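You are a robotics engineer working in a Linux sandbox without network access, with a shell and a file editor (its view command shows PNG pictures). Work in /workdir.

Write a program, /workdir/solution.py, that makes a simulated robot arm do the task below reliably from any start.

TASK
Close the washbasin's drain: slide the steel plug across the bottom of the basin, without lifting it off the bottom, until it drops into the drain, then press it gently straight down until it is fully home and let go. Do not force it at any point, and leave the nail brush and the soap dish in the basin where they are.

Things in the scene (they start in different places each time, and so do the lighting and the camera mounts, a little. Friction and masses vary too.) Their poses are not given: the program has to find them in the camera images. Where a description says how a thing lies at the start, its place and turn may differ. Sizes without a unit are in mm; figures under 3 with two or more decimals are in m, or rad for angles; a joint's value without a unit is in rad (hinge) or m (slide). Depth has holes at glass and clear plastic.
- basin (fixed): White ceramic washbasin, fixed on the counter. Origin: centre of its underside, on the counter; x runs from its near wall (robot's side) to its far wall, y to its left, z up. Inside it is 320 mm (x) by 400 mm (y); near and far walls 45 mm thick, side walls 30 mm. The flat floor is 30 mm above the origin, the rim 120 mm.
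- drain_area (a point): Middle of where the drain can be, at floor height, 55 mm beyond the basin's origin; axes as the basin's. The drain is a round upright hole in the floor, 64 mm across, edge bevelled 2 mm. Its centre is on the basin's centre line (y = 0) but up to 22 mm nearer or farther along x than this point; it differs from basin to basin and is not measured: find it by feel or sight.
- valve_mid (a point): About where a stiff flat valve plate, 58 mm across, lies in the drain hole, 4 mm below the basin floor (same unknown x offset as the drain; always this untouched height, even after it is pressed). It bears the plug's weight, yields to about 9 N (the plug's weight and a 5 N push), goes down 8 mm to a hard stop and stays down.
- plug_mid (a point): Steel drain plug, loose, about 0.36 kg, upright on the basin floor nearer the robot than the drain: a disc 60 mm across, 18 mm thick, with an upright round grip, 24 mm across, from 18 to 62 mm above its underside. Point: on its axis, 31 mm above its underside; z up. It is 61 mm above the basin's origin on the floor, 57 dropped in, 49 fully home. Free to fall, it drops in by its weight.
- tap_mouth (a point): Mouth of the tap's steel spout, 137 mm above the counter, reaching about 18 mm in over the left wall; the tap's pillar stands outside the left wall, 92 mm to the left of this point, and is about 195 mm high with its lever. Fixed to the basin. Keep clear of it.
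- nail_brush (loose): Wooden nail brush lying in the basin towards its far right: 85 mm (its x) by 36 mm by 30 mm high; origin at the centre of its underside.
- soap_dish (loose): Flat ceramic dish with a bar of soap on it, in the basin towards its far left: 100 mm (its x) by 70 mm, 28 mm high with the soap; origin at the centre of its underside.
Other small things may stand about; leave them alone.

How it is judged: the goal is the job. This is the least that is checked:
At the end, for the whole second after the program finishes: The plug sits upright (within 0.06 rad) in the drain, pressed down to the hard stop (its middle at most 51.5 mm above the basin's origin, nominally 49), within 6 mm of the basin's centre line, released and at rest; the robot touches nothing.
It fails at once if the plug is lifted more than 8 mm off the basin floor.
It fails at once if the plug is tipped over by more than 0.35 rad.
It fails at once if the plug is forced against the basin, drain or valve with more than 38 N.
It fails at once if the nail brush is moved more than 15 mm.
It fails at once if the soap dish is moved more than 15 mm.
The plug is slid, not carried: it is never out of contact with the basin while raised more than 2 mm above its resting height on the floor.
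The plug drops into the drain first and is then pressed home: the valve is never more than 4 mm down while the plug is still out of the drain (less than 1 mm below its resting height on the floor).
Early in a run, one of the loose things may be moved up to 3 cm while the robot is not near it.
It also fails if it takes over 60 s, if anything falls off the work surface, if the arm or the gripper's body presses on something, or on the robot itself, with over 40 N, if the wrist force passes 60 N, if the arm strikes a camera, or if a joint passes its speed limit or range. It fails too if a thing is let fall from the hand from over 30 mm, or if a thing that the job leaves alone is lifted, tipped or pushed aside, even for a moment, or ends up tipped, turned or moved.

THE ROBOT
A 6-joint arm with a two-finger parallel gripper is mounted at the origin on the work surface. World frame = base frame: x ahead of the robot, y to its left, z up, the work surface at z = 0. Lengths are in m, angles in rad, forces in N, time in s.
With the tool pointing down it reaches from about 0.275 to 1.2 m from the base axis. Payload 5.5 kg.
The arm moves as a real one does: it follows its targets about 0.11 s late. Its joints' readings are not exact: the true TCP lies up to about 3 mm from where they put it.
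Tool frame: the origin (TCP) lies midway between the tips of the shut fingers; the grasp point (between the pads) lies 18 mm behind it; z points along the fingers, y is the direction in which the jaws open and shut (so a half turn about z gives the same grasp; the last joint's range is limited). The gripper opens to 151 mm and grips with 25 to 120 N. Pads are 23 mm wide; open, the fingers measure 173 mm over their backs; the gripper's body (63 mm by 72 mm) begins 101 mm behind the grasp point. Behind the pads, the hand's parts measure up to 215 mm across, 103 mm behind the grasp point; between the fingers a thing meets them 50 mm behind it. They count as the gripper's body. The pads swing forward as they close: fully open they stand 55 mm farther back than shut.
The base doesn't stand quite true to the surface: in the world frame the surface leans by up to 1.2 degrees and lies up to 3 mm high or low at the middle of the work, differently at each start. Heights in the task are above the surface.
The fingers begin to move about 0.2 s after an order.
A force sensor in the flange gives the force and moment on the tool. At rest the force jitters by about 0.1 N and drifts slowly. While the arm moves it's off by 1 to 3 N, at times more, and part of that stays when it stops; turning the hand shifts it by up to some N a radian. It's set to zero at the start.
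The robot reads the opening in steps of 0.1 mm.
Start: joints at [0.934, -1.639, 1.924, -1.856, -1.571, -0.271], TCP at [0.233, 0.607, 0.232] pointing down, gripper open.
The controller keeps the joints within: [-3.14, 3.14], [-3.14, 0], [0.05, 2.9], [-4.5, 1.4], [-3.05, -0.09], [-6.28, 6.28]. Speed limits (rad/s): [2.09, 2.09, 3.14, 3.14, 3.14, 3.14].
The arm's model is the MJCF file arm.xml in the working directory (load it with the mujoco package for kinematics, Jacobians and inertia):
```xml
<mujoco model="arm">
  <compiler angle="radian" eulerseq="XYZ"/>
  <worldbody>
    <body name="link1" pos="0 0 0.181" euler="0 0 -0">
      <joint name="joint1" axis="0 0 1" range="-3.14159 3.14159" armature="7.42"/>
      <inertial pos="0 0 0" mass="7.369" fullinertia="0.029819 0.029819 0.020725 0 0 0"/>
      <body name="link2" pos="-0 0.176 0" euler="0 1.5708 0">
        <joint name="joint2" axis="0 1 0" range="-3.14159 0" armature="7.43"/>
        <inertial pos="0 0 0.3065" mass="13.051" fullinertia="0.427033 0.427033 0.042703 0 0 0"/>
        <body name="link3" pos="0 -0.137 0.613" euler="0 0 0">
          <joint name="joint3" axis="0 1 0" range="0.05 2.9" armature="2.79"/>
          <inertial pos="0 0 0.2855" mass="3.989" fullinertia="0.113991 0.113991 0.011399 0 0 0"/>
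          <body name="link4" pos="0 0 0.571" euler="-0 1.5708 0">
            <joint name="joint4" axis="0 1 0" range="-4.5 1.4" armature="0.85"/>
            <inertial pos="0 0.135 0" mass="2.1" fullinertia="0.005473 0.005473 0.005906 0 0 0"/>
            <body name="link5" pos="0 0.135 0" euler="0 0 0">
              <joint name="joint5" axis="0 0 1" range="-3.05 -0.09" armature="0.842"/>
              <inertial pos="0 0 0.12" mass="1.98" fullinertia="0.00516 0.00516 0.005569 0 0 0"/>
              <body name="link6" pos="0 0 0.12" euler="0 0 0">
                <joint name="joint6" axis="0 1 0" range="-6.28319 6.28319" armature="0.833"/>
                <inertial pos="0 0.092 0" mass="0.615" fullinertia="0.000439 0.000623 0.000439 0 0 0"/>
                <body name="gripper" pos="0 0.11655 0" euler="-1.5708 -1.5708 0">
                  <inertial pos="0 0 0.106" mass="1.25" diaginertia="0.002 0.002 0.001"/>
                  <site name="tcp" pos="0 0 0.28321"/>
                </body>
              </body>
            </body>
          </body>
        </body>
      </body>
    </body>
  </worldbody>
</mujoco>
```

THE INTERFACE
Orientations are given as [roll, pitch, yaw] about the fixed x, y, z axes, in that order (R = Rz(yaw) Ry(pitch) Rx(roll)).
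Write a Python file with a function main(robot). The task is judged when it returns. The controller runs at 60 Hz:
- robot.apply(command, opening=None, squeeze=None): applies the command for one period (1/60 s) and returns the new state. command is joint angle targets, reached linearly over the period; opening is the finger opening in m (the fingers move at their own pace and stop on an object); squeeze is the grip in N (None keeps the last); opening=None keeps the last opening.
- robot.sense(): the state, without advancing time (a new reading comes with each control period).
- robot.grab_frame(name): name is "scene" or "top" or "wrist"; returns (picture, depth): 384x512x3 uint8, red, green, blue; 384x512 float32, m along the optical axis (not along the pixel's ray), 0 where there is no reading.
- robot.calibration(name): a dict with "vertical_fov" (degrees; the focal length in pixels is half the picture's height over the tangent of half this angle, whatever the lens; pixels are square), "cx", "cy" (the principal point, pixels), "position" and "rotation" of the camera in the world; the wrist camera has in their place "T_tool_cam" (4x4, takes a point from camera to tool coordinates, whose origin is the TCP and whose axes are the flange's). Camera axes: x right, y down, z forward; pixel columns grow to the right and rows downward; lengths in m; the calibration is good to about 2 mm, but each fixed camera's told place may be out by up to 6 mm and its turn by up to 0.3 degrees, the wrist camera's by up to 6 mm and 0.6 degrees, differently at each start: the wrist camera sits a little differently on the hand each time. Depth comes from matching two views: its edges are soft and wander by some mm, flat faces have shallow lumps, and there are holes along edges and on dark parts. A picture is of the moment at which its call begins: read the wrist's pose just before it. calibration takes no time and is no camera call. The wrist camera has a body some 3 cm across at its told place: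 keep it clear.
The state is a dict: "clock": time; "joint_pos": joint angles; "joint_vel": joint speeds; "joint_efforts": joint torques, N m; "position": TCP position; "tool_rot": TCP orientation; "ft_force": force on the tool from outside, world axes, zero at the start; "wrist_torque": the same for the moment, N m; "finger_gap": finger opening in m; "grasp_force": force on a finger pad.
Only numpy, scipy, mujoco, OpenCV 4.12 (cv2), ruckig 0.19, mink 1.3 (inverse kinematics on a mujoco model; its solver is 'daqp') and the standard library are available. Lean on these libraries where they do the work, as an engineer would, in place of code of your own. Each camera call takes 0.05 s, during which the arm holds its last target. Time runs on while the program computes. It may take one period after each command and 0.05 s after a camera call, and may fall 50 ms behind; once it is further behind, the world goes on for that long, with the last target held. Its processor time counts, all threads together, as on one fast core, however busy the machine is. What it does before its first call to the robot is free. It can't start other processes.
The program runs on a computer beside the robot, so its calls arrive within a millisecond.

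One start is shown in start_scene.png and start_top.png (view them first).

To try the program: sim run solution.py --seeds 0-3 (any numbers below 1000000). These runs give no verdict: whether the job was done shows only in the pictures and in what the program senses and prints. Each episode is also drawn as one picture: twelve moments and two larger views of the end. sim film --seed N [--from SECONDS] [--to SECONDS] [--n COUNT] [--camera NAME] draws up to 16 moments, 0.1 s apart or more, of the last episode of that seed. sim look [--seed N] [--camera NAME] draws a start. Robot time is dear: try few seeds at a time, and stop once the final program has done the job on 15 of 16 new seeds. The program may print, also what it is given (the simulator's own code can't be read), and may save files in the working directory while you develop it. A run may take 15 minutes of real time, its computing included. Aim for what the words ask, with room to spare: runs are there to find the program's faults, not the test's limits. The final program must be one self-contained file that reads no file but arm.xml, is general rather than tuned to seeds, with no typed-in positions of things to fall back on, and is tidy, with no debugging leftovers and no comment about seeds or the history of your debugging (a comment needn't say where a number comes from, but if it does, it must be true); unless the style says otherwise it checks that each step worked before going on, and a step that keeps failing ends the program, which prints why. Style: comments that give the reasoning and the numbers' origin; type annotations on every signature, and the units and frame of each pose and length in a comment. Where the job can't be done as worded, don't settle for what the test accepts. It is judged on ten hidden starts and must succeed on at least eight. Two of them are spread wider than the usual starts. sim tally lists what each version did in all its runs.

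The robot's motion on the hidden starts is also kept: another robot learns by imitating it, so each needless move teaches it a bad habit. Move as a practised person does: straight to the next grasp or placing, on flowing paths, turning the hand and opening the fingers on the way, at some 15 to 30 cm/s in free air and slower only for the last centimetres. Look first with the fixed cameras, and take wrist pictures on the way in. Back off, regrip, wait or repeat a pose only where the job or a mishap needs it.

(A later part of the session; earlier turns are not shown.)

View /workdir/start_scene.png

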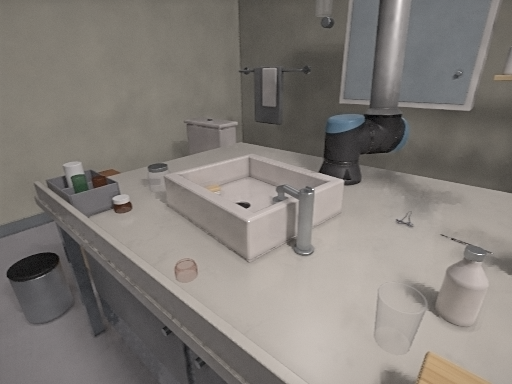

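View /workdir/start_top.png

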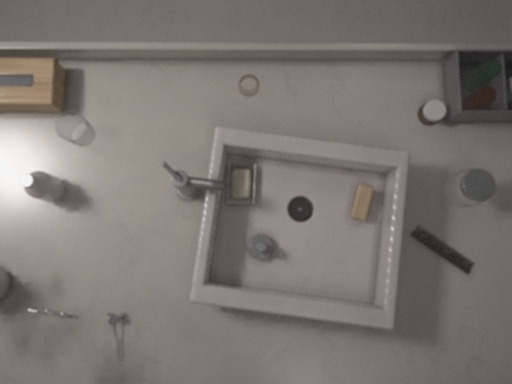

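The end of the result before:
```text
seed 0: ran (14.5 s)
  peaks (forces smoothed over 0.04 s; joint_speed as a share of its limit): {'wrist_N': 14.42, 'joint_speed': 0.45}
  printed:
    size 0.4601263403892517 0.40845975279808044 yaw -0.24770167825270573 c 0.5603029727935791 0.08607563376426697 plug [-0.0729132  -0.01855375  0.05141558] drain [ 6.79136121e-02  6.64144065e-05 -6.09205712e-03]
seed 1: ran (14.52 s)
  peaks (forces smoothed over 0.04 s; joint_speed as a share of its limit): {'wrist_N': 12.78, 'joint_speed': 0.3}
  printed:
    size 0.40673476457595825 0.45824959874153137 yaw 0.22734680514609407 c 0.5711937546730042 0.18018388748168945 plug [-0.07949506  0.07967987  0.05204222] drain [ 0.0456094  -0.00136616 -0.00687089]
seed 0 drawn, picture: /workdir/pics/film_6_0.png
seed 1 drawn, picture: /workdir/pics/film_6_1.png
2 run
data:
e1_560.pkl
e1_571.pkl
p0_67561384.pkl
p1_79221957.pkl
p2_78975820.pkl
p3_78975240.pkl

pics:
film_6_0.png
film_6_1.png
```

```bash
cd /workdir; cat > t2.py <<'E'
import numpy as np, pickle, cv2,sys
D=pickle.load(open(sys.argv[1],'rb'))
ims=[p[2][...,::-1] for p in D['pics'][1:]]
dp=D['pics'][5][3]; col=cv2.applyColorMap((np.clip((dp-.15)/.15,0,1)*255).astype(np.uint8),cv2.COLORMAP_TURBO); col[dp==0]=0
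dp=D['pics'][2][3]; col2=cv2.applyColorMap((np.clip((dp-.25)/.15,0,1)*255).astype(np.uint8),cv2.COLORMAP_TURBO); col2[dp==0]=0
ims+=[col,col2]
cv2.imwrite(sys.argv[2],np.vstack([np.hstack(ims[i:i+3]) for i in (0,3,6)]))
E
python t2.py data/e1_560.pkl a.png; python t2.py data/e1_571.pkl b.png; python -c "import matplotlib"
```

View /workdir/a.png

View /workdir/b.png

View /workdir/pics/film_6_1.png

```text
Traceback (most recent call last):
  File "<string>", line 1, in <module>
    import matplotlib
ModuleNotFoundError: No module named 'matplotlib'
```

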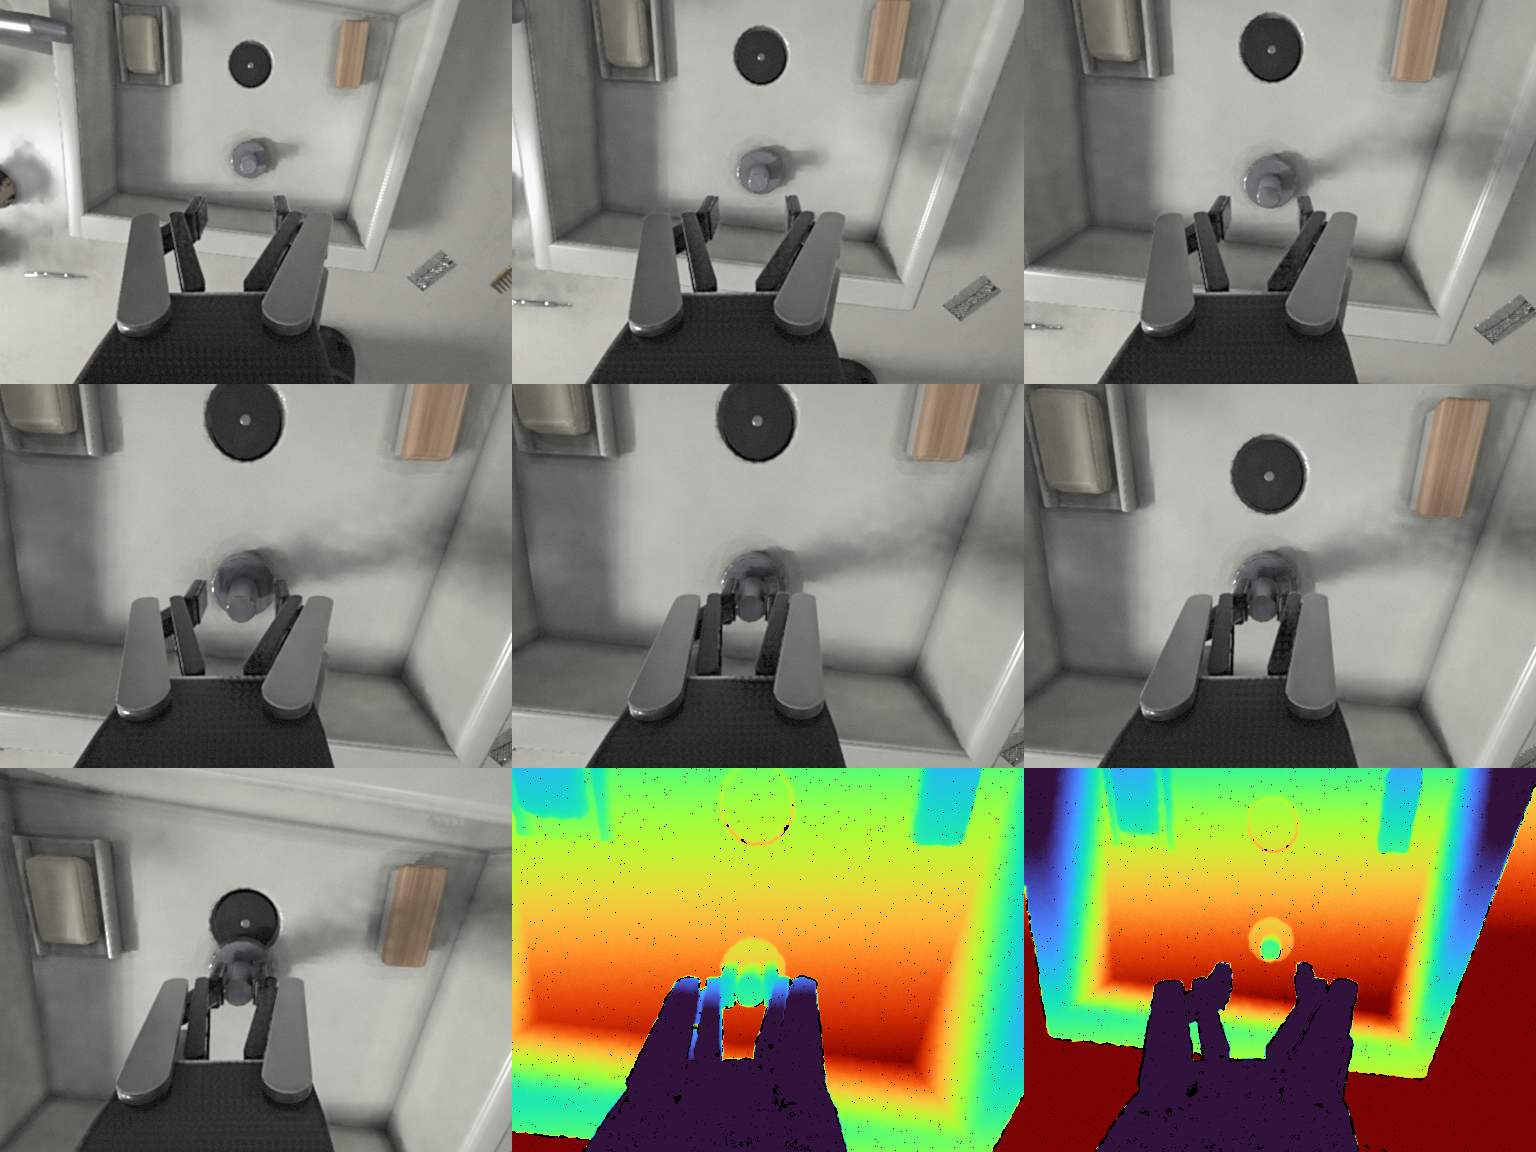

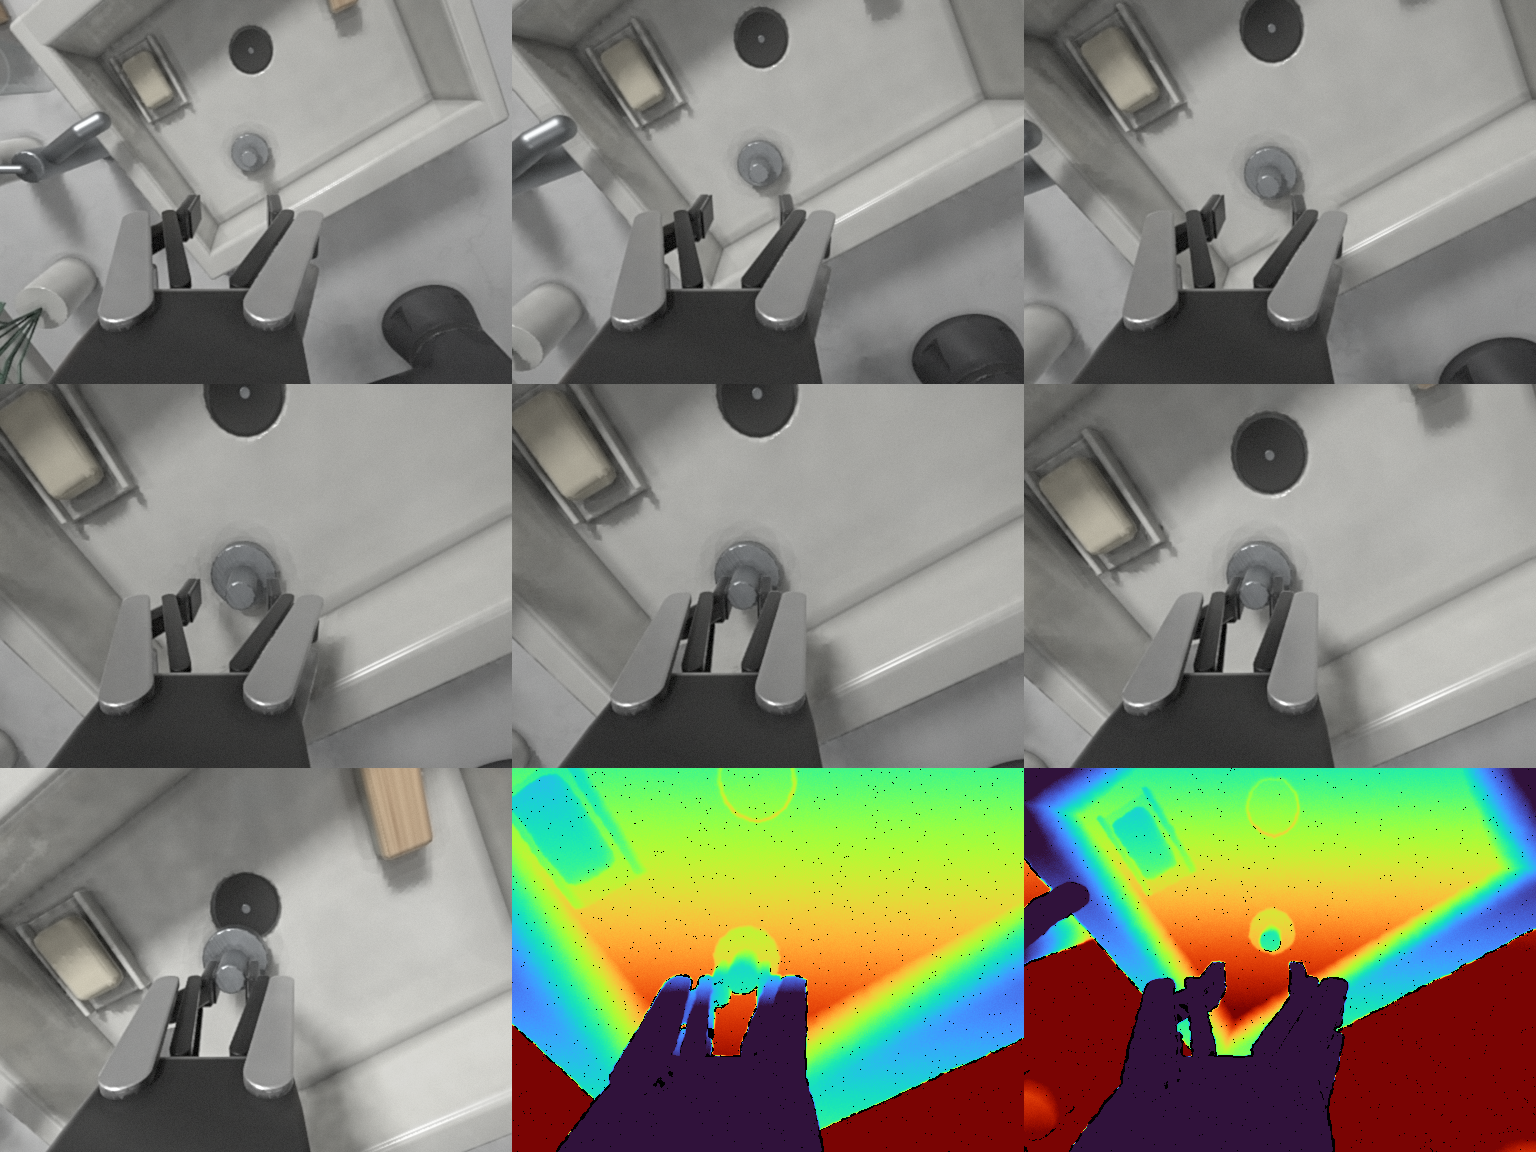

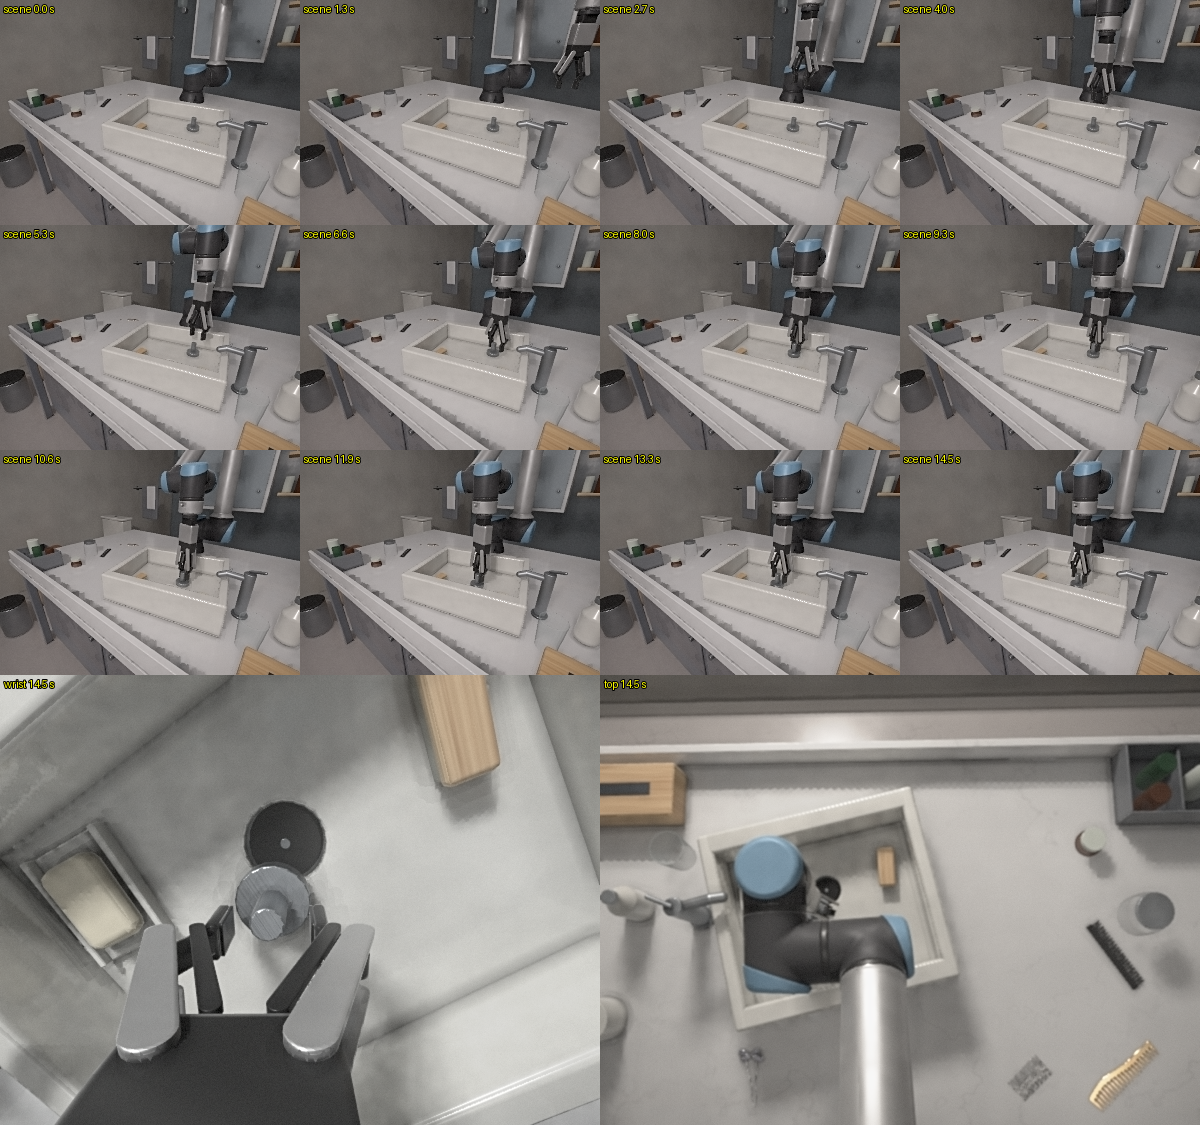

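```bash
cd /workdir; cat > t3.py <<'E'
import numpy as np, pickle, cv2,sys
np.set_printoptions(precision=2,suppress=True,linewidth=200)
D=pickle.load(open(sys.argv[1],'rb')); B=D['B']
L=lambda p:(p-B[:3,3])@B[:3,:3]*1000
for i,s in enumerate(D['log']):
    if i%(12 if s['tag'] in('go',) else 6 if s['tag']!='press' else 3)==0: print('%.2f'%s['clock'],s['tag'],L(s['cmd']),L(s['position']),s['ft_force'],s['wrist_torque'],'%.1f %.1f'%(s['finger_gap']*1000,s['grasp_force']))
E
python t3.py data/e1_560.pkl;  python t3.py data/e1_571.pkl | grep -v go
python - <<'E'
import numpy as np, pickle, cv2
rows=[]
for f in ('560','571'):
    D=pickle.load(open('/workdir/data/e1_%s.pkl'%f,'rb'))
    r=[]
    for k,(y,x) in ((2,(10,200)),(3,(140,190)),(6,(30,190)),(6,(150,190))):
        r.append(cv2.resize(D['pics'][k][2][y:y+110,x:x+110,::-1],None,fx=3.5,fy=3.5,interpolation=cv2.INTER_CUBIC))
    rows.append(np.hstack(r))
cv2.imwrite('/workdir/a.png',np.vstack(rows))
E
```

View /workdir/a.png

```text
0.12 go [-446.19  426.99  191.67] [-446.2   426.99  191.67] [ 0.17 -0.01  0.01] [-0.01  0.    0.  ] 150.8 0.0
0.32 go [-444.07  424.46  191.84] [-445.72  426.45  191.71] [-0.5  -0.04  0.5 ] [0.07 0.03 0.  ] 149.6 0.0
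0.52 go [-432.95  411.18  192.68] [-439.86  419.43  192.13] [-0.49  1.13 -0.85] [ 0.14  0.07 -0.  ] 124.3 0.0
0.72 go [-408.85  382.43  194.51] [-422.68  398.96  193.41] [-0.45  1.28 -1.23] [0.19 0.04 0.  ] 86.3 0.0
0.92 go [-371.5   337.84  197.34] [-391.99  362.57  195.82] [ 0.7   0.26 -1.35] [ 0.12  0.01 -0.  ] 56.4 0.0
1.12 go [-323.38  280.4   200.99] [-348.99  311.5   199.15] [ 1.11  0.8  -0.42] [ 0.07 -0.02 -0.02] 56.0 0.0
1.32 go [-268.88  215.35  205.13] [-297.24  249.95  203.1 ] [ 2.06 -0.77 -1.17] [-0.02 -0.11 -0.02] 56.0 0.0
1.52 go [-213.44  149.18  209.34] [-241.72  183.85  207.34] [ 4.97 -1.68 -0.14] [-0.13 -0.16 -0.03] 56.0 0.0
1.72 go [-162.64   88.54  213.19] [-188.11  119.75  211.32] [ 6.49 -2.76 -0.69] [-0.25 -0.24 -0.05] 56.0 0.0
1.92 go [-121.3    39.21  216.33] [-141.57   63.99  214.81] [ 7.43 -5.69  0.14] [-0.35 -0.28 -0.07] 56.0 0.0
2.12 go [-92.67   5.03 218.5 ] [-106.23   21.53  217.48] [ 5.74 -7.21  0.39] [-0.42 -0.25 -0.07] 56.0 0.0
2.32 go [-77.47 -13.12 219.65] [-84.16  -5.01 219.13] [ 6.67 -7.12  0.48] [-0.44 -0.29 -0.08] 56.0 0.0
2.52 go [-73.04 -18.4  219.99] [-74.59 -16.54 219.88] [ 6.63 -8.   -0.59] [-0.41 -0.26 -0.09] 56.0 0.0
2.72 go [-72.91 -18.55 220.  ] [-72.93 -18.53 219.99] [ 6.66 -6.85 -0.54] [-0.31 -0.22 -0.09] 56.0 0.0
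2.97 go [-72.91 -18.55 219.99] [-72.91 -18.55 220.  ] [ 6.55 -7.06 -0.15] [-0.3  -0.22 -0.1 ] 56.0 0.0
3.17 go [-72.91 -18.55 205.93] [-72.65 -18.5  216.71] [ 6.5  -7.41  0.76] [-0.31 -0.24 -0.09] 56.0 0.0
3.37 go [-72.91 -18.55 166.06] [-72.5  -18.52 187.84] [ 6.21 -8.73  0.47] [-0.33 -0.22 -0.1 ] 56.0 0.0
3.57 go [-72.91 -18.55 141.12] [-73.15 -18.57 150.69] [ 6.22 -8.29 -1.47] [-0.31 -0.21 -0.08] 56.0 0.0
3.77 go [-72.91 -18.55 140.  ] [-73.17 -18.57 140.06] [ 6.37 -7.32 -0.56] [-0.31 -0.21 -0.09] 56.0 0.0
4.02 go [-72.91 -18.55 139.99] [-72.91 -18.55 139.99] [ 5.99 -7.29 -0.26] [-0.3  -0.21 -0.09] 56.0 0.0
4.22 go [-72.91 -18.55 131.2 ] [-72.72 -18.54 137.94] [ 7.1  -7.34  1.27] [-0.29 -0.23 -0.08] 56.0 0.0
4.42 go [-72.91 -18.55 106.29] [-72.68 -18.53 119.87] [ 5.96 -6.73  0.32] [-0.3  -0.22 -0.09] 56.0 0.0
4.62 go [-72.91 -18.55  90.7 ] [-73.02 -18.56  96.76] [ 5.61 -7.57 -0.93] [-0.31 -0.19 -0.08] 56.0 0.0
4.82 go [-72.91 -18.55  90.  ] [-73.09 -18.57  90.03] [ 6.36 -7.44 -0.37] [-0.32 -0.2  -0.09] 56.0 0.0
5.07 down [-72.91 -18.55  90.  ] [-72.91 -18.55  90.  ] [ 6.16 -7.53 -0.26] [-0.32 -0.2  -0.09] 56.0 0.0
5.17 down [-72.91 -18.55  89.18] [-72.9  -18.55  89.96] [ 5.96 -7.94  0.01] [-0.32 -0.2  -0.08] 56.0 0.0
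5.27 down [-72.91 -18.55  85.57] [-72.81 -18.54  89.02] [ 6.58 -7.96  0.68] [-0.32 -0.21 -0.09] 56.0 0.0
5.37 down [-72.91 -18.55  78.48] [-72.72 -18.53  85.49] [ 6.3  -7.17  1.13] [-0.29 -0.2  -0.08] 56.0 0.0
5.47 down [-72.91 -18.55  68.51] [-72.69 -18.53  78.6 ] [ 5.96 -7.15  0.84] [-0.28 -0.21 -0.09] 56.0 0.0
5.57 down [-72.91 -18.55  57.06] [-72.74 -18.54  68.86] [ 5.98 -7.91  0.65] [-0.31 -0.2  -0.09] 56.0 0.0
5.67 down [-72.91 -18.55  45.92] [-72.82 -18.54  57.61] [ 7.69 -7.56  0.74] [-0.3  -0.25 -0.1 ] 56.0 0.0
5.77 down [-72.91 -18.55  36.79] [-72.89 -18.55  46.6 ] [ 6.34 -7.35 -0.24] [-0.29 -0.19 -0.09] 56.0 0.0
5.87 down [-72.91 -18.55  30.85] [-73.01 -18.56  37.45] [ 7.01 -7.64 -0.1 ] [-0.31 -0.23 -0.09] 56.0 0.0
5.97 down [-72.91 -18.55  28.32] [-73.11 -18.57  31.37] [ 6.79 -7.86  0.15] [-0.32 -0.21 -0.09] 56.0 0.0
6.07 down [-72.91 -18.55  28.  ] [-73.1  -18.57  28.61] [ 6.48 -6.73 -0.37] [-0.29 -0.21 -0.08] 56.0 0.0
6.17 down [-72.91 -18.55  28.  ] [-73.01 -18.56  28.01] [ 6.22 -6.77 -0.39] [-0.29 -0.21 -0.09] 56.0 0.0
6.27 down [-72.91 -18.55  28.  ] [-72.94 -18.56  27.98] [ 6.53 -7.22 -0.55] [-0.3  -0.22 -0.09] 56.0 0.0
6.42 grip [-72.91 -18.55  28.  ] [-72.91 -18.55  28.  ] [ 6.6  -6.82 -0.64] [-0.29 -0.22 -0.09] 56.0 0.0
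6.52 grip [-72.91 -18.55  28.  ] [-72.91 -18.55  28.  ] [ 6.58 -6.95 -0.5 ] [-0.29 -0.22 -0.1 ] 56.0 0.0
6.62 grip [-72.91 -18.55  28.  ] [-72.91 -18.55  28.  ] [ 6.62 -6.61 -0.54] [-0.29 -0.23 -0.08] 54.5 0.0
6.72 grip [-72.91 -18.55  28.  ] [-72.91 -18.55  28.  ] [ 6.33 -6.99 -0.68] [-0.28 -0.22 -0.09] 39.0 0.0
6.82 grip [-72.91 -18.55  28.  ] [-72.8  -18.6   28.08] [ 5.77  9.1  14.07] [ 3.57  0.14 -0.1 ] 23.2 14.0
6.92 grip [-72.91 -18.55  28.  ] [-72.44 -18.49  28.4 ] [ 6.51 -6.27  4.06] [-0.17 -0.23 -0.11] 22.1 40.0
7.02 grip [-72.91 -18.55  28.  ] [-72.44 -18.49  28.4 ] [ 6.56 -6.12  4.07] [-0.16 -0.22 -0.1 ] 22.1 40.0
7.12 grip [-72.91 -18.55  28.  ] [-72.44 -18.49  28.4 ] [ 6.68 -6.25  4.12] [-0.17 -0.23 -0.11] 22.1 40.0
7.22 grip [-72.91 -18.55  28.  ] [-72.44 -18.49  28.4 ] [ 6.47 -6.22  4.11] [-0.16 -0.23 -0.1 ] 22.1 40.0
7.32 grip [-72.91 -18.55  28.  ] [-72.44 -18.49  28.4 ] [ 6.58 -6.24  4.04] [-0.17 -0.23 -0.11] 22.1 40.0
7.42 grip [-72.91 -18.55  28.  ] [-72.44 -18.49  28.4 ] [ 6.45 -6.12  3.93] [-0.16 -0.22 -0.1 ] 22.1 40.0
7.52 grip [-72.91 -18.55  28.  ] [-72.44 -18.49  28.4 ] [ 6.68 -6.25  4.05] [-0.17 -0.22 -0.1 ] 22.1 40.0
7.67 press [-72.91 -18.55  27.98] [-72.44 -18.5   28.4 ] [ 6.73 -6.09  3.81] [-0.16 -0.23 -0.09] 22.1 40.0
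7.72 press [-72.91 -18.55  27.92] [-72.44 -18.49  28.4 ] [ 6.84 -6.02  4.37] [-0.16 -0.19 -0.1 ] 22.1 40.0
7.77 press [-72.91 -18.56  27.86] [-72.43 -18.49  28.39] [ 6.09 -5.96  5.59] [-0.09  0.05 -0.1 ] 22.1 40.3
7.82 press [-72.91 -18.56  27.8 ] [-72.42 -18.49  28.37] [ 5.17 -5.56  7.18] [-0.03  0.39 -0.1 ] 22.1 40.5
7.87 press [-72.91 -18.56  27.74] [-72.41 -18.48  28.35] [ 4.53 -5.75  8.59] [-0.02  0.64 -0.1 ] 22.1 40.6
7.92 press [-72.91 -18.56  27.68] [-72.36 -18.49  28.34] [ 4.38 -5.39  9.36] [-0.06  0.68 -0.11] 22.1 40.7
7.97 press [-72.91 -18.56  27.62] [-72.31 -18.49  28.33] [ 4.14 -6.   10.06] [-0.07  0.76 -0.09] 22.1 40.8
8.02 press [-72.91 -18.56  27.56] [-72.26 -18.49  28.32] [ 4.08 -6.16 11.19] [-0.1   0.83 -0.09] 22.1 40.9
8.07 press [-72.91 -18.56  27.5 ] [-72.21 -18.5   28.31] [ 3.92 -5.97 11.88] [-0.11  0.88 -0.09] 22.1 41.0
8.12 press [-72.91 -18.56  27.46] [-72.16 -18.5   28.3 ] [ 3.8  -5.92 12.67] [-0.12  0.94 -0.08] 22.1 41.1
8.17 press [-72.91 -18.56  27.46] [-72.1  -18.5   28.29] [ 3.64 -6.05 13.25] [-0.13  0.99 -0.08] 22.1 41.1
8.22 press [-72.91 -18.56  27.46] [-72.07 -18.5   28.29] [ 3.6  -6.18 13.5 ] [-0.13  1.   -0.09] 22.1 41.1
8.27 press [-72.91 -18.56  27.46] [-72.06 -18.5   28.29] [ 3.64 -5.92 13.42] [-0.13  0.99 -0.08] 22.1 41.2
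8.32 press [-72.91 -18.56  27.46] [-72.06 -18.5   28.29] [ 3.69 -5.93 13.48] [-0.13  1.01 -0.09] 22.1 41.2
8.37 press [-72.91 -18.56  27.46] [-72.06 -18.5   28.29] [ 3.65 -6.21 13.35] [-0.13  1.01 -0.08] 22.1 41.2
8.42 press [-72.91 -18.56  27.46] [-72.06 -18.5   28.29] [ 3.71 -6.07 13.45] [-0.12  1.02 -0.08] 22.1 41.2
8.47 press [-72.91 -18.56  27.46] [-72.06 -18.5   28.29] [ 3.49 -6.15 13.6 ] [-0.12  1.01 -0.08] 22.1 41.2
8.52 press [-72.91 -18.56  27.46] [-72.06 -18.5   28.29] [ 3.5  -6.2  13.29] [-0.13  1.02 -0.09] 22.1 41.2
8.57 press [-72.91 -18.56  27.46] [-72.06 -18.5   28.29] [ 3.66 -6.04 13.54] [-0.13  1.02 -0.08] 22.1 41.2
8.67 slide [-72.9  -18.56  27.66] [-72.06 -18.5   28.3 ] [ 3.92 -6.38 12.62] [-0.15  0.87 -0.08] 22.1 41.2
8.77 slide [-72.76 -18.54  27.79] [-72.08 -18.5   28.36] [ 7.42 -6.72  6.1 ] [-0.37 -0.43 -0.09] 22.1 40.4
8.87 slide [-72.31 -18.48  27.74] [-72.04 -18.49  28.35] [ 4.9  -6.36  8.6 ] [-0.24  0.49 -0.09] 22.1 40.5
8.97 slide [-71.43 -18.36  27.86] [-71.69 -18.46  28.35] [ 3.78 -7.16  9.54] [-0.31  0.75 -0.09] 22.1 40.7
9.07 slide [-70.01 -18.18  27.95] [-70.9  -18.35  28.37] [ 3.61 -7.68  7.74] [-0.37  0.66 -0.09] 22.1 40.7
9.17 slide [-68.01 -17.91  27.96] [-69.58 -18.17  28.38] [ 4.12 -7.13  7.31] [-0.35  0.61 -0.08] 22.1 40.6
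9.27 slide [-65.38 -17.56  27.98] [-67.62 -17.91  28.38] [ 4.22 -7.04  8.03] [-0.33  0.62 -0.08] 22.1 40.6
9.37 slide [-62.12 -17.13  27.99] [-65.04 -17.57  28.39] [ 4.87 -6.84  6.63] [-0.33  0.57 -0.09] 22.1 40.5
9.47 slide [-58.25 -16.62  27.97] [-61.84 -17.14  28.33] [ 4.45 -7.76  6.38] [-0.37  0.55 -0.09] 22.1 40.5
9.57 slide [-53.82 -16.04  27.91] [-58.02 -16.63  28.33] [ 4.02 -7.38  6.8 ] [-0.35  0.58 -0.09] 22.1 40.4
9.67 slide [-48.87 -15.38  27.91] [-53.58 -16.05  28.32] [ 3.65 -8.26  7.74] [-0.37  0.61 -0.09] 22.1 40.4
9.77 slide [-43.49 -14.67  27.9 ] [-48.66 -15.4   28.33] [ 3.49 -7.19  7.37] [-0.36  0.61 -0.09] 22.1 40.4
9.87 slide [-37.77 -13.91  27.92] [-43.3  -14.69  28.33] [ 3.85 -7.14  6.99] [-0.36  0.59 -0.09] 22.1 40.4
9.97 slide [-31.79 -13.12  27.92] [-37.61 -13.94  28.34] [ 3.15 -7.77  6.64] [-0.38  0.58 -0.09] 22.1 40.4
10.07 slide [-25.67 -12.31  27.89] [-31.66 -13.15  28.34] [ 4.46 -6.8   6.93] [-0.34  0.57 -0.09] 22.1 40.4
10.22 slide [-19.52 -11.5   27.88] [-23.85 -12.15  28.4 ] [ 3.05 -7.53  8.9 ] [-0.37  0.82 -0.09] 22.1 40.5
10.32 slide [-13.44 -10.7   27.96] [-19.15 -11.49  28.35] [ 3.91 -7.74  7.61] [-0.35  0.63 -0.09] 22.1 40.5
10.42 slide [-7.53 -9.92 27.94] [-13.34 -10.73  28.37] [ 4.22 -6.93  7.  ] [-0.35  0.53 -0.09] 22.1 40.5
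10.52 slide [-1.91 -9.17 27.92] [-7.44 -9.95 28.37] [ 4.09 -7.05  6.8 ] [-0.34  0.57 -0.08] 22.1 40.5
10.62 slide [ 3.33 -8.48 27.93] [-1.79 -9.21 28.37] [ 4.43 -7.44  7.58] [-0.35  0.57 -0.09] 22.1 40.5
10.72 slide [ 8.11 -7.85 27.97] [ 3.5  -8.51 28.45] [ 4.11 -7.43  9.35] [-0.35  0.6  -0.09] 22.1 40.5
10.82 slide [12.36 -7.29 28.02] [ 8.29 -7.88 28.46] [ 4.01 -7.66  7.71] [-0.35  0.56 -0.09] 22.1 40.4
10.92 slide [16.03 -6.8  28.03] [12.53 -7.31 28.47] [ 4.79 -7.07  6.61] [-0.35  0.53 -0.09] 22.1 40.4
11.02 slide [19.08 -6.4  27.99] [16.22 -6.83 28.47] [ 4.72 -7.44  6.8 ] [-0.37  0.54 -0.09] 22.1 40.4
11.12 slide [21.5  -6.08 27.98] [19.32 -6.42 28.47] [ 3.55 -7.85  6.92] [-0.38  0.56 -0.09] 22.1 40.4
11.22 slide [23.3  -5.84 27.97] [21.79 -6.09 28.47] [ 3.51 -7.04  6.5 ] [-0.38  0.58 -0.08] 22.1 40.4
11.32 slide [24.53 -5.68 27.97] [23.64 -5.85 28.47] [ 3.61 -7.63  7.33] [-0.36  0.58 -0.09] 22.1 40.5
11.42 slide [25.26 -5.58 27.99] [24.9  -5.68 28.48] [ 3.82 -7.59  7.23] [-0.36  0.58 -0.08] 22.1 40.5
11.52 slide [25.59 -5.54 27.98] [25.65 -5.58 28.48] [ 4.01 -7.13  7.21] [-0.35  0.58 -0.09] 22.1 40.5
11.62 slide [25.67 -5.53 27.99] [26.01 -5.53 28.48] [ 3.87 -6.96  7.38] [-0.34  0.59 -0.08] 22.1 40.5
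11.72 slide [25.67 -5.53 28.  ] [26.11 -5.52 28.48] [ 4.   -6.95  7.36] [-0.35  0.58 -0.08] 22.1 40.5
11.82 slide [25.67 -5.53 28.  ] [26.12 -5.51 28.48] [ 4.39 -7.15  7.  ] [-0.35  0.55 -0.07] 22.1 40.5
11.92 slide [25.67 -5.53 28.  ] [26.13 -5.51 28.48] [ 4.38 -7.12  7.17] [-0.35  0.53 -0.08] 22.1 40.5
12.02 slide [25.67 -5.53 28.  ] [26.13 -5.51 28.48] [ 4.42 -6.97  7.03] [-0.36  0.53 -0.08] 22.1 40.5
12.12 slide [25.67 -5.53 28.  ] [26.13 -5.51 28.48] [ 4.49 -6.96  7.04] [-0.36  0.52 -0.08] 22.1 40.5
12.27 rel [25.67 -5.53 28.  ] [26.13 -5.51 28.48] [ 4.2  -7.39  7.2 ] [-0.36  0.52 -0.09] 22.1 40.5
12.37 rel [25.67 -5.53 28.  ] [26.13 -5.51 28.48] [ 4.51 -7.03  7.21] [-0.37  0.53 -0.08] 22.1 40.5
12.47 rel [25.67 -5.53 28.  ] [25.76 -5.52 28.13] [ 6.26 -6.82 -0.51] [-0.3  -0.18 -0.09] 31.1 0.0
12.57 rel [25.67 -5.53 28.  ] [25.67 -5.52 28.01] [ 6.73 -6.98 -0.4 ] [-0.3  -0.21 -0.09] 47.1 0.0
12.67 rel [25.67 -5.53 28.  ] [25.67 -5.53 28.  ] [ 6.52 -7.22 -0.34] [-0.3  -0.22 -0.09] 56.0 0.0
12.77 rel [25.67 -5.53 28.  ] [25.67 -5.52 27.99] [ 6.83 -7.22 -0.33] [-0.3  -0.22 -0.09] 56.0 0.0
12.87 rel [25.67 -5.53 28.  ] [25.67 -5.52 28.  ] [ 6.71 -7.14 -0.35] [-0.3  -0.22 -0.09] 56.0 0.0
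12.97 rel [25.67 -5.53 28.  ] [25.67 -5.52 28.  ] [ 6.75 -7.23 -0.27] [-0.3  -0.22 -0.08] 56.0 0.0
13.07 rel [25.67 -5.53 28.  ] [25.67 -5.52 28.  ] [ 6.98 -6.98 -0.32] [-0.29 -0.23 -0.09] 56.0 0.0
13.17 rel [25.67 -5.53 28.  ] [25.67 -5.52 27.99] [ 6.77 -6.85 -0.24] [-0.3  -0.22 -0.09] 56.0 0.0
5.07 down [-79.5   79.68  90.  ] [-79.5   79.68  89.99] [-7.19  1.24  0.88] [-0.03 -0.02 -0.06] 56.0 0.0
5.17 down [-79.5   79.68  89.18] [-79.48  79.68  89.96] [-7.29  1.65  0.87] [-0.03 -0.02 -0.05] 56.0 0.0
5.27 down [-79.5   79.68  85.57] [-79.39  79.68  89.03] [-7.28  2.06  1.04] [-0.02 -0.02 -0.04] 56.0 0.0
5.37 down [-79.5   79.68  78.48] [-79.3   79.67  85.5 ] [-7.44  1.41  1.63] [-0.02 -0.03 -0.05] 56.0 0.0
5.47 down [-79.5   79.68  68.51] [-79.27  79.67  78.6 ] [-7.55  1.32  1.04] [-0.02 -0.02 -0.05] 56.0 0.0
5.57 down [-79.5   79.68  57.06] [-79.3   79.67  68.87] [-6.21  1.77  1.3 ] [-0.02 -0.02 -0.06] 56.0 0.0
5.67 down [-79.5   79.68  45.92] [-79.43  79.68  57.59] [-7.29  0.91  0.27] [-0.02 -0.02 -0.05] 56.0 0.0
5.77 down [-79.5   79.68  36.79] [-79.41  79.67  46.66] [-7.42  1.3   0.09] [-0.03 -0.03 -0.06] 56.0 0.0
5.87 down [-79.5   79.68  30.85] [-79.61  79.69  37.44] [-7.35  1.31 -0.4 ] [-0.02 -0.01 -0.06] 56.0 0.0
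5.97 down [-79.5   79.68  28.32] [-79.68  79.69  31.39] [-8.47  1.57 -0.32] [-0.02 -0.02 -0.06] 56.0 0.0
6.07 down [-79.5   79.68  28.  ] [-79.69  79.69  28.58] [-6.98  1.31  0.15] [-0.03 -0.02 -0.05] 56.0 0.0
6.17 down [-79.5   79.68  28.  ] [-79.59  79.68  28.  ] [-7.59  1.2   0.16] [-0.03 -0.01 -0.05] 56.0 0.0
6.27 down [-79.5   79.68  28.  ] [-79.52  79.68  27.98] [-7.85  1.59  0.27] [-0.02 -0.01 -0.05] 56.0 0.0
6.42 grip [-79.5   79.68  28.  ] [-79.49  79.68  28.  ] [-7.77  1.43  0.25] [-0.02 -0.   -0.06] 56.0 0.0
6.52 grip [-79.5   79.68  28.  ] [-79.5   79.68  28.  ] [-7.96  1.46  0.35] [-0.03 -0.01 -0.06] 56.0 0.0
6.62 grip [-79.5   79.68  28.  ] [-79.49  79.68  28.  ] [-7.8   1.5   0.24] [-0.03 -0.01 -0.05] 54.5 0.0
6.72 grip [-79.5   79.68  28.  ] [-79.49  79.68  28.  ] [-7.8   1.8   0.63] [-0.08  0.04 -0.06] 39.0 0.4
6.82 grip [-79.5   79.68  28.  ] [-79.47  79.65  28.03] [-7.86  9.94 13.44] [ 2.04  0.09 -0.08] 23.2 14.9
6.92 grip [-79.5   79.68  28.  ] [-79.09  79.67  28.35] [-7.67  2.54  4.16] [ 0.08  0.03 -0.06] 22.2 39.8
7.02 grip [-79.5   79.68  28.  ] [-79.09  79.67  28.35] [-7.35  2.5   4.42] [ 0.09  0.03 -0.06] 22.2 39.8
7.12 grip [-79.5   79.68  28.  ] [-79.09  79.67  28.35] [-7.77  2.44  4.3 ] [ 0.08  0.03 -0.06] 22.2 39.8
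7.22 grip [-79.5   79.68  28.  ] [-79.09  79.67  28.35] [-7.47  2.8   4.44] [ 0.08  0.02 -0.06] 22.2 39.8
7.32 grip [-79.5   79.68  28.  ] [-79.09  79.67  28.35] [-7.47  2.35  4.49] [ 0.08  0.03 -0.05] 22.2 39.8
7.42 grip [-79.5   79.68  28.  ] [-79.09  79.67  28.35] [-7.73  2.34  4.1 ] [ 0.08  0.03 -0.06] 22.2 39.8
7.52 grip [-79.5   79.68  28.  ] [-79.09  79.67  28.35] [-7.67  2.43  4.34] [ 0.07  0.03 -0.05] 22.2 39.8
7.67 press [-79.49  79.68  27.98] [-79.09  79.67  28.35] [-7.53  2.41  4.31] [ 0.08  0.03 -0.05] 22.2 39.8
7.72 press [-79.49  79.68  27.92] [-79.09  79.67  28.35] [-7.57  2.47  4.67] [ 0.07  0.06 -0.05] 22.2 39.8
7.77 press [-79.49  79.68  27.86] [-79.07  79.67  28.34] [-8.04  2.47  5.56] [ 0.05  0.24 -0.07] 22.2 40.0
7.82 press [-79.49  79.68  27.8 ] [-79.06  79.67  28.32] [-8.64  2.41  7.08] [ 0.04  0.46 -0.07] 22.2 40.2
7.87 press [-79.49  79.68  27.74] [-79.04  79.67  28.3 ] [-9.04  2.41  8.04] [ 0.01  0.66 -0.07] 22.2 40.3
7.92 press [-79.49  79.68  27.68] [-79.    79.67  28.29] [-9.51  2.19  8.76] [-0.05  0.77 -0.08] 22.2 40.4
7.97 press [-79.49  79.68  27.62] [-78.96  79.66  28.27] [-9.11  1.93  9.67] [-0.11  0.82 -0.08] 22.2 40.5
8.02 press [-79.49  79.68  27.56] [-78.92  79.65  28.26] [-9.4   1.89 10.62] [-0.15  0.87 -0.08] 22.2 40.6
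8.07 press [-79.49  79.68  27.5 ] [-78.87  79.64  28.24] [-9.58  2.09 11.18] [-0.19  0.93 -0.08] 22.2 40.7
8.12 press [-79.49  79.68  27.44] [-78.82  79.63  28.23] [-9.86  1.73 12.23] [-0.23  0.97 -0.09] 22.2 40.8
8.17 press [-79.49  79.68  27.44] [-78.77  79.62  28.22] [-9.65  1.86 12.75] [-0.26  1.01 -0.07] 22.2 40.9
8.22 press [-79.49  79.68  27.44] [-78.73  79.61  28.22] [-9.69  1.96 12.68] [-0.28  1.01 -0.08] 22.2 40.9
8.27 press [-79.49  79.68  27.44] [-78.72  79.61  28.22] [-9.77  1.74 12.56] [-0.29  1.   -0.07] 22.2 40.9
8.32 press [-79.49  79.68  27.44] [-78.71  79.61  28.22] [-9.98  1.7  12.86] [-0.28  1.02 -0.08] 22.2 40.9
8.37 press [-79.49  79.68  27.44] [-78.72  79.6   28.22] [-10.01   1.7   13.2 ] [-0.3   1.04 -0.08] 22.2 40.9
8.42 press [-79.49  79.68  27.44] [-78.71  79.6   28.22] [-9.81  1.7  13.09] [-0.28  1.04 -0.08] 22.2 40.9
8.47 press [-79.49  79.68  27.44] [-78.71  79.6   28.22] [-9.74  1.63 12.99] [-0.28  1.04 -0.08] 22.2 40.9
8.52 press [-79.49  79.68  27.44] [-78.71  79.6   28.22] [-10.03   1.72  13.11] [-0.28  1.04 -0.08] 22.2 40.9
8.57 press [-79.49  79.68  27.44] [-78.72  79.6   28.22] [-10.01   1.73  12.92] [-0.28  1.04 -0.07] 22.2 40.9
8.62 press [-79.49  79.68  27.44] [-78.71  79.6   28.22] [-9.92  1.7  13.03] [-0.28  1.03 -0.08] 22.2 40.9
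8.67 slide [-79.48  79.67  27.58] [-78.71  79.6   28.22] [-9.94  1.87 12.91] [-0.29  1.01 -0.08] 22.2 40.9
8.77 slide [-79.38  79.61  27.77] [-78.75  79.59  28.27] [-7.34  1.77  8.16] [-0.15  0.13 -0.07] 22.2 40.4
8.87 slide [-79.04  79.39  27.77] [-78.73  79.5   28.3 ] [-8.08  2.31  7.61] [ 0.    0.22 -0.07] 22.2 40.2
8.97 slide [-78.33  78.92  27.83] [-78.5   79.36  28.29] [-9.4   2.44  8.62] [ 0.04  0.75 -0.08] 22.2 40.4
9.07 slide [-77.16  78.17  27.88] [-77.85  78.93  28.31] [-9.09  2.44  7.63] [ 0.06  0.7  -0.07] 22.2 40.4
9.17 slide [-75.47  77.07  27.9 ] [-76.73  78.18  28.31] [-9.27  1.6   7.62] [ 0.05  0.7  -0.08] 22.2 40.4
9.27 slide [-73.22  75.62  27.92] [-75.08  77.1   28.32] [-9.26  2.66  6.8 ] [ 0.05  0.7  -0.08] 22.2 40.4
9.37 slide [-70.42  73.8   27.91] [-72.87  75.66  28.33] [-9.33  1.95  7.33] [ 0.04  0.69 -0.09] 22.2 40.3
9.47 slide [-67.07  71.63  27.91] [-70.09  73.86  28.34] [-8.97  2.1   7.01] [ 0.04  0.71 -0.07] 22.2 40.3
9.57 slide [-63.21  69.13  27.92] [-66.75  71.71  28.35] [-9.09  2.29  7.81] [ 0.04  0.71 -0.09] 22.2 40.3
9.67 slide [-58.89  66.33  27.95] [-62.92  69.23  28.37] [-8.7  2.1  7.4] [ 0.04  0.69 -0.08] 22.2 40.3
9.77 slide [-54.17  63.28  27.97] [-58.64  66.45  28.38] [-9.87  2.14  7.98] [ 0.04  0.69 -0.09] 22.2 40.3
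9.87 slide [-49.13  60.01  27.99] [-53.95  63.41  28.4 ] [-9.24  1.87  6.65] [ 0.04  0.68 -0.08] 22.2 40.3
9.97 slide [-43.86  56.59  27.96] [-48.93  60.15  28.42] [-9.48  1.8   6.14] [ 0.05  0.69 -0.08] 22.2 40.3
10.07 slide [-38.43  53.08  27.96] [-43.64  56.74  28.43] [-8.7   2.21  7.69] [ 0.03  0.71 -0.08] 22.2 40.3
10.22 slide [-32.96  49.54  27.98] [-36.34  52.    28.46] [-8.21  1.43  6.86] [ 0.    0.63 -0.08] 22.2 40.3
10.32 slide [-27.54  46.03  28.03] [-32.5   49.53  28.47] [-9.24  1.99  8.12] [ 0.06  0.78 -0.08] 22.2 40.4
10.42 slide [-22.27  42.61  28.05] [-27.35  46.18  28.5 ] [-9.16  2.34  7.17] [ 0.03  0.68 -0.08] 22.2 40.4
10.52 slide [-17.23  39.34  28.08] [-22.11  42.77  28.52] [-8.7   2.    7.17] [ 0.03  0.66 -0.07] 22.2 40.4
10.62 slide [-12.51  36.28  28.06] [-17.06  39.5   28.54] [-8.31  2.04  6.88] [ 0.03  0.68 -0.08] 22.2 40.3
10.72 slide [-8.19 33.49 28.07] [-12.31  36.43  28.55] [-9.29  1.66  7.98] [ 0.02  0.68 -0.09] 22.2 40.3
10.82 slide [-4.33 30.98 28.09] [-7.97 33.62 28.57] [-9.02  2.77  7.65] [ 0.02  0.68 -0.07] 22.2 40.3
10.92 slide [-0.98 28.82 28.12] [-4.1  31.1  28.58] [-8.85  2.52  7.23] [ 0.03  0.68 -0.08] 22.2 40.3
11.02 slide [ 1.82 27.   28.13] [-0.74 28.92 28.6 ] [-8.82  2.41  7.48] [ 0.02  0.68 -0.07] 22.2 40.3
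11.12 slide [ 4.07 25.55 28.15] [ 2.08 27.09 28.61] [-8.98  2.21  6.95] [ 0.03  0.68 -0.09] 22.2 40.3
11.22 slide [ 5.76 24.45 28.15] [ 4.34 25.62 28.62] [-9.19  1.83  7.74] [ 0.01  0.68 -0.1 ] 22.2 40.3
11.32 slide [ 6.93 23.69 28.15] [ 6.06 24.5  28.63] [-8.88  2.17  7.44] [ 0.01  0.67 -0.09] 22.2 40.3
11.42 slide [ 7.64 23.23 28.17] [ 7.26 23.72 28.63] [-8.73  1.96  7.33] [ 0.01  0.69 -0.08] 22.2 40.3
11.52 slide [ 7.99 23.01 28.17] [ 8.   23.24 28.64] [-8.53  1.58  7.53] [ 0.01  0.67 -0.08] 22.2 40.3
11.62 slide [ 8.08 22.95 28.18] [ 8.36 23.   28.64] [-9.02  1.91  6.99] [ 0.02  0.69 -0.08] 22.2 40.3
11.72 slide [ 8.09 22.94 28.18] [ 8.48 22.92 28.64] [-8.82  1.61  7.11] [ 0.02  0.7  -0.09] 22.2 40.3
11.82 slide [ 8.09 22.94 28.18] [ 8.5  22.92 28.64] [-8.85  1.7   6.88] [ 0.04  0.69 -0.09] 22.2 40.3
11.92 slide [ 8.09 22.94 28.18] [ 8.5  22.92 28.64] [-9.15  1.89  6.98] [ 0.04  0.69 -0.08] 22.2 40.3
12.02 slide [ 8.09 22.94 28.18] [ 8.5  22.92 28.64] [-8.88  1.84  7.06] [ 0.05  0.68 -0.09] 22.2 40.3
12.12 slide [ 8.09 22.94 28.18] [ 8.5  22.92 28.64] [-8.86  1.81  7.05] [ 0.07  0.69 -0.09] 22.2 40.3
12.27 rel [ 8.09 22.94 28.18] [ 8.5  22.92 28.64] [-8.8   1.86  6.77] [ 0.08  0.68 -0.09] 22.2 40.3
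12.37 rel [ 8.09 22.94 28.18] [ 8.51 22.93 28.64] [-8.9   1.98  6.85] [ 0.09  0.69 -0.08] 22.2 40.3
12.47 rel [ 8.09 22.94 28.18] [ 8.24 22.94 28.37] [-7.51  1.27  0.46] [-0.03  0.02 -0.06] 28.5 0.0
12.57 rel [ 8.09 22.94 28.18] [ 8.09 22.95 28.19] [-7.39  1.32  0.69] [-0.03 -0.   -0.06] 44.5 0.0
12.67 rel [ 8.09 22.94 28.18] [ 8.09 22.95 28.18] [-7.53  1.46  0.57] [-0.02 -0.02 -0.05] 55.9 0.0
12.77 rel [ 8.09 22.94 28.18] [ 8.09 22.94 28.18] [-7.6   1.34  0.67] [-0.03 -0.01 -0.05] 56.0 0.0
12.87 rel [ 8.09 22.94 28.18] [ 8.09 22.94 28.17] [-7.57  1.41  0.56] [-0.03 -0.01 -0.06] 56.0 0.0
12.97 rel [ 8.09 22.94 28.18] [ 8.09 22.95 28.18] [-7.49  1.48  0.54] [-0.03 -0.01 -0.05] 56.0 0.0
13.07 rel [ 8.09 22.94 28.18] [ 8.09 22.95 28.18] [-7.4   1.29  0.65] [-0.02 -0.02 -0.06] 56.0 0.0
13.17 rel [ 8.09 22.94 28.18] [ 8.09 22.95 28.18] [-7.6   1.67  0.71] [-0.03 -0.02 -0.05] 56.0 0.0
```

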